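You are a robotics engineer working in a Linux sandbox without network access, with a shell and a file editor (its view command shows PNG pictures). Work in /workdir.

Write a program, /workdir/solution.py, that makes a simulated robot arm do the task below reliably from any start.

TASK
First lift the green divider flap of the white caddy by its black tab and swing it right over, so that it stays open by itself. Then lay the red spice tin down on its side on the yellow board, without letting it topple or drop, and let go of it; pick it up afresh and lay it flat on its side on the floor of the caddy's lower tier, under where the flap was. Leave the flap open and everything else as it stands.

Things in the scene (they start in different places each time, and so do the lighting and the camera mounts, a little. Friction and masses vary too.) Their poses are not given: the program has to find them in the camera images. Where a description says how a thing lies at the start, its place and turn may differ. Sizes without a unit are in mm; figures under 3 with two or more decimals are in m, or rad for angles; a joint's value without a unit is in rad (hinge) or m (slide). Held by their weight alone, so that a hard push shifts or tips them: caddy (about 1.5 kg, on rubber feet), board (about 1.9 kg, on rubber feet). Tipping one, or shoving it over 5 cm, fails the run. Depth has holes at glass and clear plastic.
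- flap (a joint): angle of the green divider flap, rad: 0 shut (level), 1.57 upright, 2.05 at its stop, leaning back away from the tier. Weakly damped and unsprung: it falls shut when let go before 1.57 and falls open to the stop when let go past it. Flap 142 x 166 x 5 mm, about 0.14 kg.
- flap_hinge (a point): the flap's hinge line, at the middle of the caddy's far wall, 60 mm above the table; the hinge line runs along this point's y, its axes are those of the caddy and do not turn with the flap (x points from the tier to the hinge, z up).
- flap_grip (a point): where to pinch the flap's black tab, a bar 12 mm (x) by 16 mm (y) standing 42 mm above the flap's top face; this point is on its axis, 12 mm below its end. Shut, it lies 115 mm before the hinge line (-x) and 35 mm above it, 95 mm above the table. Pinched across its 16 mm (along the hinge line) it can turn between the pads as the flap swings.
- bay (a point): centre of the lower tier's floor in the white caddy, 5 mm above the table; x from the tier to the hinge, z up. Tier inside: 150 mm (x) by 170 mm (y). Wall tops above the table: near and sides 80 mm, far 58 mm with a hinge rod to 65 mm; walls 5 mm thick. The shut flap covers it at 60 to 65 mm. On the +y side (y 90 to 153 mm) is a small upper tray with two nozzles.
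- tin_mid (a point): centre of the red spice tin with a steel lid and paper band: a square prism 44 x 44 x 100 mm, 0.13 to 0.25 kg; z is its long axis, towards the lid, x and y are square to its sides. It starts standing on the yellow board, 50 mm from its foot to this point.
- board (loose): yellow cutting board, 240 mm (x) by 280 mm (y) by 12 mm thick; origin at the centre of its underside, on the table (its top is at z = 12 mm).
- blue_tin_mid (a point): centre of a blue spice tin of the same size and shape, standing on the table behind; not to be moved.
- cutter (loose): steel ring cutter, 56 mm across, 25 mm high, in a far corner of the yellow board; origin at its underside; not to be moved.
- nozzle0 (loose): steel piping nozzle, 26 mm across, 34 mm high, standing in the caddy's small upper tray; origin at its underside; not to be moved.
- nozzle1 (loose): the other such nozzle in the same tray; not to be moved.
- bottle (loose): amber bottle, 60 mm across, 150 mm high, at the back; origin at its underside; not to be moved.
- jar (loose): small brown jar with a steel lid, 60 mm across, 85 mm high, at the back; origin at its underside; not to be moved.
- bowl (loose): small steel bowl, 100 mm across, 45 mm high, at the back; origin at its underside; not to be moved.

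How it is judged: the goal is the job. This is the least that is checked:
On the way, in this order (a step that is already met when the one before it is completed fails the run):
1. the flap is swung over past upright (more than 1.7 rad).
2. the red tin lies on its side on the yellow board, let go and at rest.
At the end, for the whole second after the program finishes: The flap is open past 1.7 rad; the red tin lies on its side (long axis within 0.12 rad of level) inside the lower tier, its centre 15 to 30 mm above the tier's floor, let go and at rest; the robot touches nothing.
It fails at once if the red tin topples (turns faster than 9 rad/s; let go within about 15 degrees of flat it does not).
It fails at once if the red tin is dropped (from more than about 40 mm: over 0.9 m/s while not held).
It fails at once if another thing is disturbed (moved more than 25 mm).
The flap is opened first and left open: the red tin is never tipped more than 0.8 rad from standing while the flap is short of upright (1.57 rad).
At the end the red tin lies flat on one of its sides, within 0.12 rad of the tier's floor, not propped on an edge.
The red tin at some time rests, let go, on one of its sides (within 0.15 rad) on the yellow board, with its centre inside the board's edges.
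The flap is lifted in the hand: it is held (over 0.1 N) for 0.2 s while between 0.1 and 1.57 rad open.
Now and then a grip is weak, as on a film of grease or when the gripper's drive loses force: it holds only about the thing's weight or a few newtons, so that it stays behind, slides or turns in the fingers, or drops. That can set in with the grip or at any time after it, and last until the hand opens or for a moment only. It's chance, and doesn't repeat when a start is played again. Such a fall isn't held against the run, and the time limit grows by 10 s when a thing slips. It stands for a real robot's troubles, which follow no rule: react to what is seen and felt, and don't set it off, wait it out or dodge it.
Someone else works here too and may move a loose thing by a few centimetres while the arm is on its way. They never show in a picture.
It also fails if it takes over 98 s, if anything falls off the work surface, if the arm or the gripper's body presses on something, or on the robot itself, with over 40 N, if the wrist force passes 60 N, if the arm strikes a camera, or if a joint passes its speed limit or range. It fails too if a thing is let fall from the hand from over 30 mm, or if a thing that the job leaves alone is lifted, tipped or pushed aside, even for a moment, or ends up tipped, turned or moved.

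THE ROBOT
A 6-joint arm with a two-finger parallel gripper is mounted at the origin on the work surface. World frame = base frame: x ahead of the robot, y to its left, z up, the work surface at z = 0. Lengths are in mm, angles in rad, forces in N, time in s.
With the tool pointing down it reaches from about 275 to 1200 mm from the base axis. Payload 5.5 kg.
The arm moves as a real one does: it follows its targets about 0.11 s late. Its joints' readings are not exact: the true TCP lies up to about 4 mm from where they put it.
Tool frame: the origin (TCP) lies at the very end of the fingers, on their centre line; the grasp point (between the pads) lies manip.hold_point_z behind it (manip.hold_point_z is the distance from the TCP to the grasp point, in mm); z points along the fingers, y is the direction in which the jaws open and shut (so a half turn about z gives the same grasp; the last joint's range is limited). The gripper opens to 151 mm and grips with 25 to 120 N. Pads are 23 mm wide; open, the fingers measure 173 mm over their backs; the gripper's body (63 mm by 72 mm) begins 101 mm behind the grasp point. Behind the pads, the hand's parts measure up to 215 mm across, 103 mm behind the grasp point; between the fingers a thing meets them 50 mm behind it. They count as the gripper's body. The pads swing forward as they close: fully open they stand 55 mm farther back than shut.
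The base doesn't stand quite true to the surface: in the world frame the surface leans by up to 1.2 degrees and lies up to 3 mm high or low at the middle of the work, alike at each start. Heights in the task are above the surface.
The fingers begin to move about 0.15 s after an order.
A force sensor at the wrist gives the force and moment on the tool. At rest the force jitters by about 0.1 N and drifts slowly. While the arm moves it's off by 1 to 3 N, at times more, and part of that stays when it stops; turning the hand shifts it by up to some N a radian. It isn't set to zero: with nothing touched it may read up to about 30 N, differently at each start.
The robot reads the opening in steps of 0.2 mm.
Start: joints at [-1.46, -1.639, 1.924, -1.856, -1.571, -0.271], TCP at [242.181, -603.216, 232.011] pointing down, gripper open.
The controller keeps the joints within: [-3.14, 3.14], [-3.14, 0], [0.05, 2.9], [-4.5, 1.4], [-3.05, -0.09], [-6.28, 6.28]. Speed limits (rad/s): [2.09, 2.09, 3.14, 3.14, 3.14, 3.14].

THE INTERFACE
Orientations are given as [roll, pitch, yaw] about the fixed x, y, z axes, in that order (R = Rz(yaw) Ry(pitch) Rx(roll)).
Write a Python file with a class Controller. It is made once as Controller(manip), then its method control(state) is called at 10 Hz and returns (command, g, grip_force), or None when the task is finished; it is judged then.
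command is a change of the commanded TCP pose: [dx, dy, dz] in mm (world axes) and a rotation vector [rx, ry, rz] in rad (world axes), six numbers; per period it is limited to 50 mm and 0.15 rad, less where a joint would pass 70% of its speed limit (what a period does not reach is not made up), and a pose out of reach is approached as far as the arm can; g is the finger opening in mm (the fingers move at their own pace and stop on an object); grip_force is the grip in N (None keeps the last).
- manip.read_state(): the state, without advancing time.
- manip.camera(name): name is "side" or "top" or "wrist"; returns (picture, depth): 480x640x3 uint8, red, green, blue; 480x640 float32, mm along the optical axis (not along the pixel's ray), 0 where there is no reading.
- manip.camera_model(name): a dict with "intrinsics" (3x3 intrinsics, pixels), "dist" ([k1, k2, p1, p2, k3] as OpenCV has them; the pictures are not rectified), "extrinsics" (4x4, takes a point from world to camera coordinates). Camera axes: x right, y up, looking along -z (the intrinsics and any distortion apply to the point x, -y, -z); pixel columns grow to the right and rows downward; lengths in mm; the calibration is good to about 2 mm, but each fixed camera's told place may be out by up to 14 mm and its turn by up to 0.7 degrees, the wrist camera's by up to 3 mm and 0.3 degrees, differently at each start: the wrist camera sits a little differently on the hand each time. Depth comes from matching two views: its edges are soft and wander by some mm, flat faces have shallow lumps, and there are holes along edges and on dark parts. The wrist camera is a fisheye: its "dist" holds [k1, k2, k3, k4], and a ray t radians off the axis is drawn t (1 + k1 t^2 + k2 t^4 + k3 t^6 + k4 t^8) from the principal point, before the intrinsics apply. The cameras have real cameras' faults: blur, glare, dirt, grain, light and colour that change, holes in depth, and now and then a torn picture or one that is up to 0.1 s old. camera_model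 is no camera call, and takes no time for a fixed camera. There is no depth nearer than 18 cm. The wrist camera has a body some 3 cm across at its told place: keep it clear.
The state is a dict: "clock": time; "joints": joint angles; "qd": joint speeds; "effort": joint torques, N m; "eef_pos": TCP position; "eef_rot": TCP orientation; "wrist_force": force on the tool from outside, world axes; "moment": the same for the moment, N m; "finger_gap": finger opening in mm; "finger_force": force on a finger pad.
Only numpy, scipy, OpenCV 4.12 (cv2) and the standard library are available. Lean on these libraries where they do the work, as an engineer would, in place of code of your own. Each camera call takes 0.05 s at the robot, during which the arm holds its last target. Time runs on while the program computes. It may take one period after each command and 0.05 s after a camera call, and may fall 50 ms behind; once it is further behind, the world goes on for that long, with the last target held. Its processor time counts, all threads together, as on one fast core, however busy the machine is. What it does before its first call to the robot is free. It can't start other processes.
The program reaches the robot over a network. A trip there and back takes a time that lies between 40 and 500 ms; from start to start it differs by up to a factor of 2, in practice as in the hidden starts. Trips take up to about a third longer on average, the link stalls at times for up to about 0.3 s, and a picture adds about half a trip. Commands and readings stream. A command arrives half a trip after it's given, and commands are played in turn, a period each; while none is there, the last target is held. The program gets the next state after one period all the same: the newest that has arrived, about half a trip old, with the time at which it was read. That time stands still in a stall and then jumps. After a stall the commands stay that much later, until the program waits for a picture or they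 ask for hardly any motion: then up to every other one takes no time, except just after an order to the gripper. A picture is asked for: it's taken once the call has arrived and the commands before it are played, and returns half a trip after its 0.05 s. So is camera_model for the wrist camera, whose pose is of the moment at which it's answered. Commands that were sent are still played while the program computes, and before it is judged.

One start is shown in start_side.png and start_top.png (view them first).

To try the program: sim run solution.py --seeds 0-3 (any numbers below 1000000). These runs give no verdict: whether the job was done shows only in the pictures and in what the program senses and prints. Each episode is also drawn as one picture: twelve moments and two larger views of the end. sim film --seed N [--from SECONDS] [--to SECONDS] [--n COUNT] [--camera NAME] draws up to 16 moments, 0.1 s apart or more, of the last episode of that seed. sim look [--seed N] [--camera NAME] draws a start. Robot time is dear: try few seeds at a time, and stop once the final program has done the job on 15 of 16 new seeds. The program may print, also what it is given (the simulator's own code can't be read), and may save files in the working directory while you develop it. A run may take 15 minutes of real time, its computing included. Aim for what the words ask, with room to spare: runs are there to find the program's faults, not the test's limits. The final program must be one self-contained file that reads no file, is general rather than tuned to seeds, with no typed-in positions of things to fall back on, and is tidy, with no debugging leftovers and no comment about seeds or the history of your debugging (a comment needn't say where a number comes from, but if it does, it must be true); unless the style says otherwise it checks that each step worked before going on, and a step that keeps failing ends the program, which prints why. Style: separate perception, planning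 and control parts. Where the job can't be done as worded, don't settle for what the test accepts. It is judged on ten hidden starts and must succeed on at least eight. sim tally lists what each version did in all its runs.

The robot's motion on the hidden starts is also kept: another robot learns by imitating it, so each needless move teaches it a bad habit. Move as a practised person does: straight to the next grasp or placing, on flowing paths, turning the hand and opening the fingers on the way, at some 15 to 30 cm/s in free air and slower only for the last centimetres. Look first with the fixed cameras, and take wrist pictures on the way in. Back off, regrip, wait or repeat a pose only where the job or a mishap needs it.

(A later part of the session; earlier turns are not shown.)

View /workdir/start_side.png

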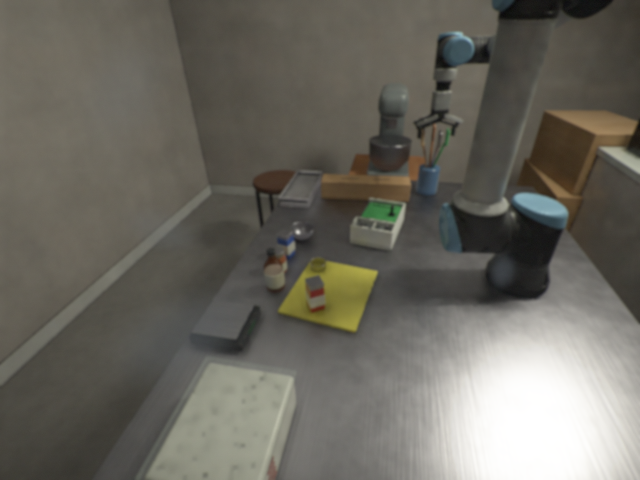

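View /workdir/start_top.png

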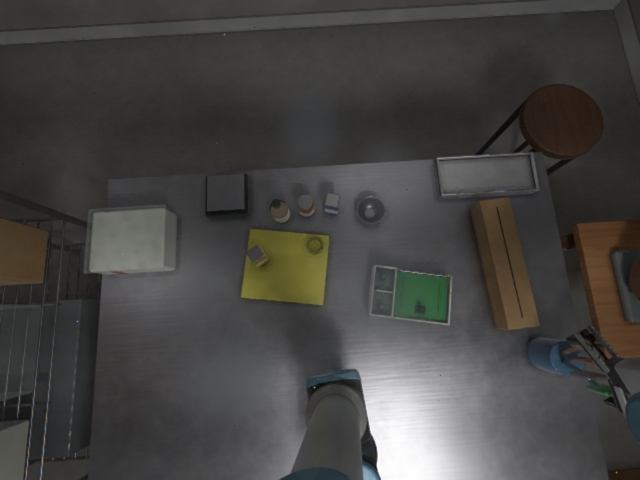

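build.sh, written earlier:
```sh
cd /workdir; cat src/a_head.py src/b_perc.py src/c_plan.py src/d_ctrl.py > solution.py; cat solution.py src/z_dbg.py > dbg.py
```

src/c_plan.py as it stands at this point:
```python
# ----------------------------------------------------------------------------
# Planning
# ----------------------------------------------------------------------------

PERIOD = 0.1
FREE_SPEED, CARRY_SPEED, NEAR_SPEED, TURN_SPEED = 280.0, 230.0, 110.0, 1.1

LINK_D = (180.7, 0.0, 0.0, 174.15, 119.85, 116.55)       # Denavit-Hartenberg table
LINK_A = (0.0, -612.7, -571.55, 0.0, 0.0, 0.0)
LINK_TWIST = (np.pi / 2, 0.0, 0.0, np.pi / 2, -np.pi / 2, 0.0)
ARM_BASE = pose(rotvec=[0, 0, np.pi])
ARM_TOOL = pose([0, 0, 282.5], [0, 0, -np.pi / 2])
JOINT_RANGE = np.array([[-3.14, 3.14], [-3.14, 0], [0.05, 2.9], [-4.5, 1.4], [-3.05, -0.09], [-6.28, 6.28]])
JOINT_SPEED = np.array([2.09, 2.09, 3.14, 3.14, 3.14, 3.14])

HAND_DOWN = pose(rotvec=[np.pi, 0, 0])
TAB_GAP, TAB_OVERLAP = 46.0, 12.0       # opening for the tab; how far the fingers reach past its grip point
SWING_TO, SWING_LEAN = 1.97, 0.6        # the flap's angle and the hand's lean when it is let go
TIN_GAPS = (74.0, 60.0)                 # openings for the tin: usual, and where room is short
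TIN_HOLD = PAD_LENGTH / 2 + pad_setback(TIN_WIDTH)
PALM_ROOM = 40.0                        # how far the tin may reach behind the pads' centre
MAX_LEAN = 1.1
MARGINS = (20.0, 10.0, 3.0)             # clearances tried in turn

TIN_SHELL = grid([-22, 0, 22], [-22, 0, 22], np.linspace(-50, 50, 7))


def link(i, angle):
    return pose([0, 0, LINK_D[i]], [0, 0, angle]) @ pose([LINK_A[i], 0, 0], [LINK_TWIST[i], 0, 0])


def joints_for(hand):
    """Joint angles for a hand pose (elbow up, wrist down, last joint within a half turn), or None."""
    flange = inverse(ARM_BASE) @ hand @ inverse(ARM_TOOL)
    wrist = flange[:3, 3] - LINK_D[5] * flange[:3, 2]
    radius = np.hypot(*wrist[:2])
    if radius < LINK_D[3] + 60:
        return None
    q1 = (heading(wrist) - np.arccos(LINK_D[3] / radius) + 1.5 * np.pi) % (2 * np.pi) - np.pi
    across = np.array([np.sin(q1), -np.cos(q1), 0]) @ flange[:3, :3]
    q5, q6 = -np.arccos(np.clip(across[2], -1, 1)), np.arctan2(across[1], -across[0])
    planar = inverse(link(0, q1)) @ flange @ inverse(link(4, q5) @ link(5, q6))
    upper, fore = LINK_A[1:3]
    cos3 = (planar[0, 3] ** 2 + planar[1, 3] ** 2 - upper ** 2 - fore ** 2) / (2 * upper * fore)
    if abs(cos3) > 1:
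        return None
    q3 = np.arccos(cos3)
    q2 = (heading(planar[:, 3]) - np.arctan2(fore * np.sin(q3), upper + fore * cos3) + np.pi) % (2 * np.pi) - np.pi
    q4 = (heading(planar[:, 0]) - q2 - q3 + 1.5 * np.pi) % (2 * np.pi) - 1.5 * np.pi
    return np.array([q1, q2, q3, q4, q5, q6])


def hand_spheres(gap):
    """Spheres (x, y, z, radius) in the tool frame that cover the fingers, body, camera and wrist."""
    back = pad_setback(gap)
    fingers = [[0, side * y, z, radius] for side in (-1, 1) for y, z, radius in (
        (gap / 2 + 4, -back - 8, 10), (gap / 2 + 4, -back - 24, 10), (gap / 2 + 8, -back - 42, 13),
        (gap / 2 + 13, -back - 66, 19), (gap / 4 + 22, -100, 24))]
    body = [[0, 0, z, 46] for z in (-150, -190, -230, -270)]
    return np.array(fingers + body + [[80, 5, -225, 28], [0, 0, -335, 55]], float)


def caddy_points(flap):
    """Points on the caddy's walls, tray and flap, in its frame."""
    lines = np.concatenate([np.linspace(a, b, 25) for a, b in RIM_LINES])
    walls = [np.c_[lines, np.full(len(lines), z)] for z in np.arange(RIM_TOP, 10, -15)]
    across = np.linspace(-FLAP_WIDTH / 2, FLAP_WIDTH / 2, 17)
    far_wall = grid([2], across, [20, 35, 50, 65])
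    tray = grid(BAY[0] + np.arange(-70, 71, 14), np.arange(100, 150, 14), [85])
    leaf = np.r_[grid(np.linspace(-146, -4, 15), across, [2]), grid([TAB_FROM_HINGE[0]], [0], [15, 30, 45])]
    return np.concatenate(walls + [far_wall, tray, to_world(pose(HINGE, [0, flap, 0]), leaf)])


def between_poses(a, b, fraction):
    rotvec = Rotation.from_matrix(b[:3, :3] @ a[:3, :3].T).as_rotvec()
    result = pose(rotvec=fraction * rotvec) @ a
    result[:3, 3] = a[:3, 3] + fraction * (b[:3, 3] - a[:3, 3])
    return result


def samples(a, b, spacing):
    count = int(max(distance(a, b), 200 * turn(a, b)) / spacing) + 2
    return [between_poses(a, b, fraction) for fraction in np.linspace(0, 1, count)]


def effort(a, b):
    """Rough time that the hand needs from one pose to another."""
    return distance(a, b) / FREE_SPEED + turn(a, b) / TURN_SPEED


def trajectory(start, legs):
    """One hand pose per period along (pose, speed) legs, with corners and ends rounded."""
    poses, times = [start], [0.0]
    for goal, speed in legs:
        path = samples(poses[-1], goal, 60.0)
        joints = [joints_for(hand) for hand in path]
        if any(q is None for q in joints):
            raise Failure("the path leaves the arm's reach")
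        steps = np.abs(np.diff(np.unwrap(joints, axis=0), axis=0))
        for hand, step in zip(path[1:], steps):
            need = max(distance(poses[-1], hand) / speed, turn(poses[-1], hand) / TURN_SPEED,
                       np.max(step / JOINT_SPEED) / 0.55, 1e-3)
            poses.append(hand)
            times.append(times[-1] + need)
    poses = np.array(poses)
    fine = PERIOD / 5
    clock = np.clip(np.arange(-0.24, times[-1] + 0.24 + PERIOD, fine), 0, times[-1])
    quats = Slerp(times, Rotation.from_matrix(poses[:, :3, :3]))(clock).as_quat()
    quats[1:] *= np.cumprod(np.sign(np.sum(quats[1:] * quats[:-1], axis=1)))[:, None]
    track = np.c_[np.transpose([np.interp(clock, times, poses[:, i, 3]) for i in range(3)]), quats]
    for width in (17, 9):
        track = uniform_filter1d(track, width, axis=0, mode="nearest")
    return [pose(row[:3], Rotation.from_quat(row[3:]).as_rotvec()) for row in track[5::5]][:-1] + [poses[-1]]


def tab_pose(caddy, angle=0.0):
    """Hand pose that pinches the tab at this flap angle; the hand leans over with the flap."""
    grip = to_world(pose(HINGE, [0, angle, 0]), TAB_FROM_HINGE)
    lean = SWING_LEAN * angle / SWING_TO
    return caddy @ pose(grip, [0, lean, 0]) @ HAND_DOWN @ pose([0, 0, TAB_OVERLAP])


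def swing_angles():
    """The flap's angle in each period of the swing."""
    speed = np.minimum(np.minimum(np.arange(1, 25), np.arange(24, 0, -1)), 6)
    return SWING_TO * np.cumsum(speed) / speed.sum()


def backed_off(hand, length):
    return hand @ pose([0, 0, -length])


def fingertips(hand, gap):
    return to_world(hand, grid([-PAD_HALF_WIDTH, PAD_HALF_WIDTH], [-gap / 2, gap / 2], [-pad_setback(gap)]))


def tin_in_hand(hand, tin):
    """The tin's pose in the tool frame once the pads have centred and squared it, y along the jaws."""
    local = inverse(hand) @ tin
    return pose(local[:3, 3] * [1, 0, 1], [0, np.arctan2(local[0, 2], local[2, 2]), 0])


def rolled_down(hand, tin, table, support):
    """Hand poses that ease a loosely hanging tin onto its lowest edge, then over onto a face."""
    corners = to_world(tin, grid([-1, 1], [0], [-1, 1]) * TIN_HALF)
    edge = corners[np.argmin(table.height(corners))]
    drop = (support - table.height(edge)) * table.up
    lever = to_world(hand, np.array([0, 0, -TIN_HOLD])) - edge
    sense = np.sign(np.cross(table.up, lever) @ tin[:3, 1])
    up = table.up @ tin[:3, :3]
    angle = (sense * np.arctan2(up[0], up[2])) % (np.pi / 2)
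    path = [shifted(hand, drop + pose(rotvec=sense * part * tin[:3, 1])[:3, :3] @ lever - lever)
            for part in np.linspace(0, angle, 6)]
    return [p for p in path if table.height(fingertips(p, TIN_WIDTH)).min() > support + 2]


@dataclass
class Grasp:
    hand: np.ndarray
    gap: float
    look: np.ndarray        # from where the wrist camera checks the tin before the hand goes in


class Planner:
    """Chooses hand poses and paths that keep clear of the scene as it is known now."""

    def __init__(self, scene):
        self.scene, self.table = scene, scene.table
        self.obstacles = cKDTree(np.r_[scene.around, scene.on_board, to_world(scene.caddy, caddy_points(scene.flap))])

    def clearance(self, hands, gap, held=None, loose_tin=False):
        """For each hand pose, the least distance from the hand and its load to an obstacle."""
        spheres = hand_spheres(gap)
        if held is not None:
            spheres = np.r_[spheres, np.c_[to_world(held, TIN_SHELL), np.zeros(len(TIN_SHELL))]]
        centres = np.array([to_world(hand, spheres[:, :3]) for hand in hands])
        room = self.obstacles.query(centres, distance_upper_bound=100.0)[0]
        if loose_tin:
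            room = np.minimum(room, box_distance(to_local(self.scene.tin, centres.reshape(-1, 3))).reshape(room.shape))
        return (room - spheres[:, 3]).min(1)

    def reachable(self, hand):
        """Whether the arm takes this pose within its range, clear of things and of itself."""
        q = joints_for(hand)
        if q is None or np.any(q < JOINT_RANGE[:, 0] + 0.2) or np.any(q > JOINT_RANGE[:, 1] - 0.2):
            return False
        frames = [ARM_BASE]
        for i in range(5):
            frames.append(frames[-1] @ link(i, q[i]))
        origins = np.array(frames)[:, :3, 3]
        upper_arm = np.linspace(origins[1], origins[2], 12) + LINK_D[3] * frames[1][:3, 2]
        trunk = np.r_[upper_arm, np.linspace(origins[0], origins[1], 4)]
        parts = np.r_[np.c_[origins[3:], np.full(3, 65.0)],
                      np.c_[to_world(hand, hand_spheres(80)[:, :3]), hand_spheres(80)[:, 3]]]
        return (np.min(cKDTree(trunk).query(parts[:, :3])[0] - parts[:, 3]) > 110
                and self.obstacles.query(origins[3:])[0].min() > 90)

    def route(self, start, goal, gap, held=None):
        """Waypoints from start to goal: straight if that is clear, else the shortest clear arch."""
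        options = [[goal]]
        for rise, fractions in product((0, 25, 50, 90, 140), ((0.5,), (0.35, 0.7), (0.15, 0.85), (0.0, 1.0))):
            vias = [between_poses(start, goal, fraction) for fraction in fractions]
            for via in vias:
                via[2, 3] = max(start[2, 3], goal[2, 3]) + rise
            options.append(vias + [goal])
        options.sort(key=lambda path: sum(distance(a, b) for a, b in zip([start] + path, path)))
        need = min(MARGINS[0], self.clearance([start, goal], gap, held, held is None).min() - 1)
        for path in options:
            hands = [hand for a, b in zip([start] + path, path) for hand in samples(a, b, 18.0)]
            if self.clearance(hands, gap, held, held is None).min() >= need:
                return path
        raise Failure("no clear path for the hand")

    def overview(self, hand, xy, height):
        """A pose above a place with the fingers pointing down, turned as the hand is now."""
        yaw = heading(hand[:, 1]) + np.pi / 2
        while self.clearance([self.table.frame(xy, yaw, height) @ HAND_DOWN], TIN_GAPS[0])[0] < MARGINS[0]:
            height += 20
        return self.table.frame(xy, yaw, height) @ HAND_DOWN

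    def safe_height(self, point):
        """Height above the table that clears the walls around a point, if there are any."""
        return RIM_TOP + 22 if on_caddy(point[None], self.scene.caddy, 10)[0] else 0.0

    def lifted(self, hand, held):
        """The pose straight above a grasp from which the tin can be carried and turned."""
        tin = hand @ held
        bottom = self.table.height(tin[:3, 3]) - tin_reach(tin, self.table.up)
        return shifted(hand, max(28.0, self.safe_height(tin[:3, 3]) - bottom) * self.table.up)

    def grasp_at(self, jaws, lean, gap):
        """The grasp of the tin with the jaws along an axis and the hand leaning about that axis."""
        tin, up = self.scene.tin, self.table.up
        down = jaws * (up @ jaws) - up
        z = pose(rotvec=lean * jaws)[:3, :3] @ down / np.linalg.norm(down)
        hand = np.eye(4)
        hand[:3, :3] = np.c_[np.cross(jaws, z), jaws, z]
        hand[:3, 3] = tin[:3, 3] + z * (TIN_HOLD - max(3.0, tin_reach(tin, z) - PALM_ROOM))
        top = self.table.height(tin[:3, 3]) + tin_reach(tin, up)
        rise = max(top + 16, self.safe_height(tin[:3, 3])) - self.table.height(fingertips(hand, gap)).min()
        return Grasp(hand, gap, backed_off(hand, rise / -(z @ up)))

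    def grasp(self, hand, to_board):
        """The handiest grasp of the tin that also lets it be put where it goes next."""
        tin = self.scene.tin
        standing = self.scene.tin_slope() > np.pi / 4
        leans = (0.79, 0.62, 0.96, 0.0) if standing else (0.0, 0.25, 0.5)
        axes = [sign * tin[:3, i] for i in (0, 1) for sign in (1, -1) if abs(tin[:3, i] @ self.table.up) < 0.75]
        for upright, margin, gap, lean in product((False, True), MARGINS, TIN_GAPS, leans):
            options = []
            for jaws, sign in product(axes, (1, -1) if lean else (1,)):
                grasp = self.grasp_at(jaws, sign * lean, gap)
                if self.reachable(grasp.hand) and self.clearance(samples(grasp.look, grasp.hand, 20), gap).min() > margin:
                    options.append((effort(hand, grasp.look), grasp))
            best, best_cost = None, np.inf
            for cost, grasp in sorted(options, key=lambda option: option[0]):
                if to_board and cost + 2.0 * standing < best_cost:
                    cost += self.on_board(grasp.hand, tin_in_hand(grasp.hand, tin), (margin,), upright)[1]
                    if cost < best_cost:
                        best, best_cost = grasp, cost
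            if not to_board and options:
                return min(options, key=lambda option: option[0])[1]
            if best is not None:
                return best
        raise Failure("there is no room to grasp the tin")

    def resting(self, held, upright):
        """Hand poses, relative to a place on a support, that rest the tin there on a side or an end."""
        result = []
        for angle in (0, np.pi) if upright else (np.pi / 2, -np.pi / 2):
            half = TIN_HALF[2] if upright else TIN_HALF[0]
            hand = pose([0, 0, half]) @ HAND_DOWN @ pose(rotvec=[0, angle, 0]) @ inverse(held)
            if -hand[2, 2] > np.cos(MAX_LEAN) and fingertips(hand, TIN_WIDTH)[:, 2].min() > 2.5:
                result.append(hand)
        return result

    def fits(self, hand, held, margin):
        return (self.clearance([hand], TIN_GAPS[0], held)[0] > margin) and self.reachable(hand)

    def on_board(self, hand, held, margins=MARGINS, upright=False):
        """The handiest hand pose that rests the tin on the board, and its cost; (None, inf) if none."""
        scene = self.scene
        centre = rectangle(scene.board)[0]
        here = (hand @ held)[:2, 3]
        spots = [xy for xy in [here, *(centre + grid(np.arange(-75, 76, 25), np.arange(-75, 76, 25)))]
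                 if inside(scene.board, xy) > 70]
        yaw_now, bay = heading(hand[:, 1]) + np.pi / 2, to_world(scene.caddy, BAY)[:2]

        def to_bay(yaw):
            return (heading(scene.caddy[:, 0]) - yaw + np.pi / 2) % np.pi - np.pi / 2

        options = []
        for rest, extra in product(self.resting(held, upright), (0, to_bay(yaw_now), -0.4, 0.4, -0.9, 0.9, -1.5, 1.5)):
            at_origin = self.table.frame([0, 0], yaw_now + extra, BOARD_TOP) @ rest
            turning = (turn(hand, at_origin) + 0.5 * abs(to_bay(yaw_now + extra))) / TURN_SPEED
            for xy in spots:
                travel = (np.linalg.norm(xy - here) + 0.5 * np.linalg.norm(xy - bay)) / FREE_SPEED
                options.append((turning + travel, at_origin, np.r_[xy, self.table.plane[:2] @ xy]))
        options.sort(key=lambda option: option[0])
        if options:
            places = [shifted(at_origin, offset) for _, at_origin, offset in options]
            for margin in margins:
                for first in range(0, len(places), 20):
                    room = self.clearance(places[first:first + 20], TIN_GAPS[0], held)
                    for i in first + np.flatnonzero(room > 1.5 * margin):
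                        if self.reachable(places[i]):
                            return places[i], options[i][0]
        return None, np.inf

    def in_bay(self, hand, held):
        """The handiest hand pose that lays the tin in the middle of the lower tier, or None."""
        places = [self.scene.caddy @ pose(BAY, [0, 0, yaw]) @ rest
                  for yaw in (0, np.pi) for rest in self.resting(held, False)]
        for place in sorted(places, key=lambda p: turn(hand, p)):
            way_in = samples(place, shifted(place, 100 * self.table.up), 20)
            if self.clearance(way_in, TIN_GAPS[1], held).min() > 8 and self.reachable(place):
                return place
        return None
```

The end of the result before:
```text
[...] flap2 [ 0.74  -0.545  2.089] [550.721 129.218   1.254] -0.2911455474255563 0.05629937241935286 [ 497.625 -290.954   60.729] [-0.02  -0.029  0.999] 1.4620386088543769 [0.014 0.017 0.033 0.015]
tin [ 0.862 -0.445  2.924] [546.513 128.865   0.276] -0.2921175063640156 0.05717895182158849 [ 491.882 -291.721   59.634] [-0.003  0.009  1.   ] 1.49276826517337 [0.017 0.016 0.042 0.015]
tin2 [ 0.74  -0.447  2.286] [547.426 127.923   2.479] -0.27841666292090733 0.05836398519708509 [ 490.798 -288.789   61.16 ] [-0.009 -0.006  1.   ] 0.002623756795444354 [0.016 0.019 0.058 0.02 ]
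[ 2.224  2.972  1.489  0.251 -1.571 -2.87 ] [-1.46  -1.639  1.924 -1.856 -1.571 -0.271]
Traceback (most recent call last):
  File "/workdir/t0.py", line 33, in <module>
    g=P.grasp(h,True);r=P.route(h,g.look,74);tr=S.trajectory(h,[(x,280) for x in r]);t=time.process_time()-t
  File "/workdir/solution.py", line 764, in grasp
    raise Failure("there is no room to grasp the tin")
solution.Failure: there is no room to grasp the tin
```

```bash
cd /workdir; sed -i 's/heading(wrist) - np.arccos/heading(wrist) + np.arccos/' src/c_plan.py; sh build.sh; OMP_NUM_THREADS=1 python3 t0.py | tail -13
```

```text
[-1.46  -1.639  1.925 -1.856 -1.571 -0.271] [-1.46  -1.639  1.924 -1.856 -1.571 -0.271]
0.07 3 2 23 74.0 [592.859 327.91   51.287] z [-0.671 -0.202 -0.713] camup -0.7 place [604.916 335.243  23.437] [ 0.708  0.073 -0.703] [ 0.259 -0.971  1.457 -1.279 -1.594 -0.039] [ 0.357 -1.293  2.588 -3.641 -1.75   0.199]
0.04 1 1 20 74.0 [ 491.496 -283.201   61.833] z [-0.686  0.166 -0.708] camup -0.7 place [ 536.606 -257.505   34.276] [ 0.699  0.124 -0.704] [-0.637 -1.14   1.717 -1.405 -1.849 -0.301] [-1.322 -1.674  2.683 -2.654 -0.784 -1.46 ]
0.05 1 2 24 74.0 [503.245 281.641  60.584] z [-0.537  0.453 -0.712] camup -0.7 place [547.038 254.28   33.104] [ 0.681 -0.209 -0.702] [-0.103 -1.306  1.969 -1.549 -1.164  0.446] [ 0.475 -1.383  2.619 -3.434 -2.091  0.599]
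0.05 1 2 21 74.0 [ 420.596 -154.626   59.104] z [-0.694  0.086 -0.715] camup -0.7 place [ 473.143 -127.411   32.064] [ 0.509  0.502 -0.699] [-0.508 -1.308  1.962 -1.488 -1.836 -0.293] [-1.305 -1.749  2.572 -1.929 -0.898 -2.257]
0.07 1 2 19 74.0 [ 397.466 -148.028   45.093] z [-0.646  0.286 -0.707] camup -0.7 place [ 424.636 -192.881   17.012] [ 0.626  0.335 -0.704] [-0.63  -1.313  1.999 -1.483 -1.721 -0.162] [-1.569 -1.85   2.676 -1.955 -0.893 -2.217]
0.06 1 3 22 74.0 [530.089 180.305  49.076] z [ 0.157  0.698 -0.699] camup -0.7 place [521.179 174.091  20.891] [-0.69   0.102 -0.717] [-0.58  -1.657  2.489 -2.058 -0.837  1.065] [-0.052 -1.15   1.808 -1.46  -1.504 -3.082]
0.07 1 2 18 74.0 [ 495.223 -143.976   54.671] z [-0.507 -0.491 -0.708] camup -0.7 place [ 505.493 -133.909   26.692] [ 0.522  0.479 -0.706] [-0.177 -1.331  2.054 -1.766 -2.181 -0.758] [-1.236 -1.696  2.563 -2.059 -0.863 -2.139]
0.05 1 3 23 74.0 [418.032 205.808  54.008] z [-0.635  0.289 -0.716] camup -0.7 place [444.985 245.998  26.637] [ 0.659 -0.282 -0.698] [-0.126 -1.369  2.049 -1.502 -1.362  0.203] [ 0.653 -1.464  2.696 -3.27  -2.245  0.906]
0.05 1 3 19 74.0 [553.438 199.701  55.557] z [-0.653  0.257 -0.712] camup -0.7 place [584.106 201.328  27.913] [ 0.516 -0.487 -0.705] [-0.095 -1.165  1.763 -1.41  -1.376  0.191] [ 0.484 -1.343  2.429 -2.972 -2.307  1.134]
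0.03 1 1 16 74.0 [631.77  -64.726  59.303] z [-0.702 -0.017 -0.712] camup -0.7 place [644.041 -82.674  31.316] [ 0.649  0.294 -0.702] [-0.255 -1.035  1.551 -1.328 -1.766 -0.206] [-0.892 -1.529  2.636 -2.926 -0.81  -1.22 ]
0.05 1 2 20 74.0 [624.13  -71.055  56.059] z [ 0.676  0.246 -0.695] camup 0.7 place [568.049 -48.355  27.786] [-0.682  0.155 -0.715] [-0.905 -1.649  2.696 -2.931 -0.818 -1.116] [-0.338 -1.101  1.718 -1.416 -1.65  -0.102]
0.06 1 3 27 74.0 [ 334.961 -318.555   54.238] z [-0.664 -0.227 -0.713] camup -0.7 place [ 348.44  -313.97    26.354] [ 0.673  0.235 -0.701] [-0.638 -1.416  2.165 -1.81  -2.187 -0.807] [-1.81  -1.764  2.584 -1.886 -0.929 -2.312]
```

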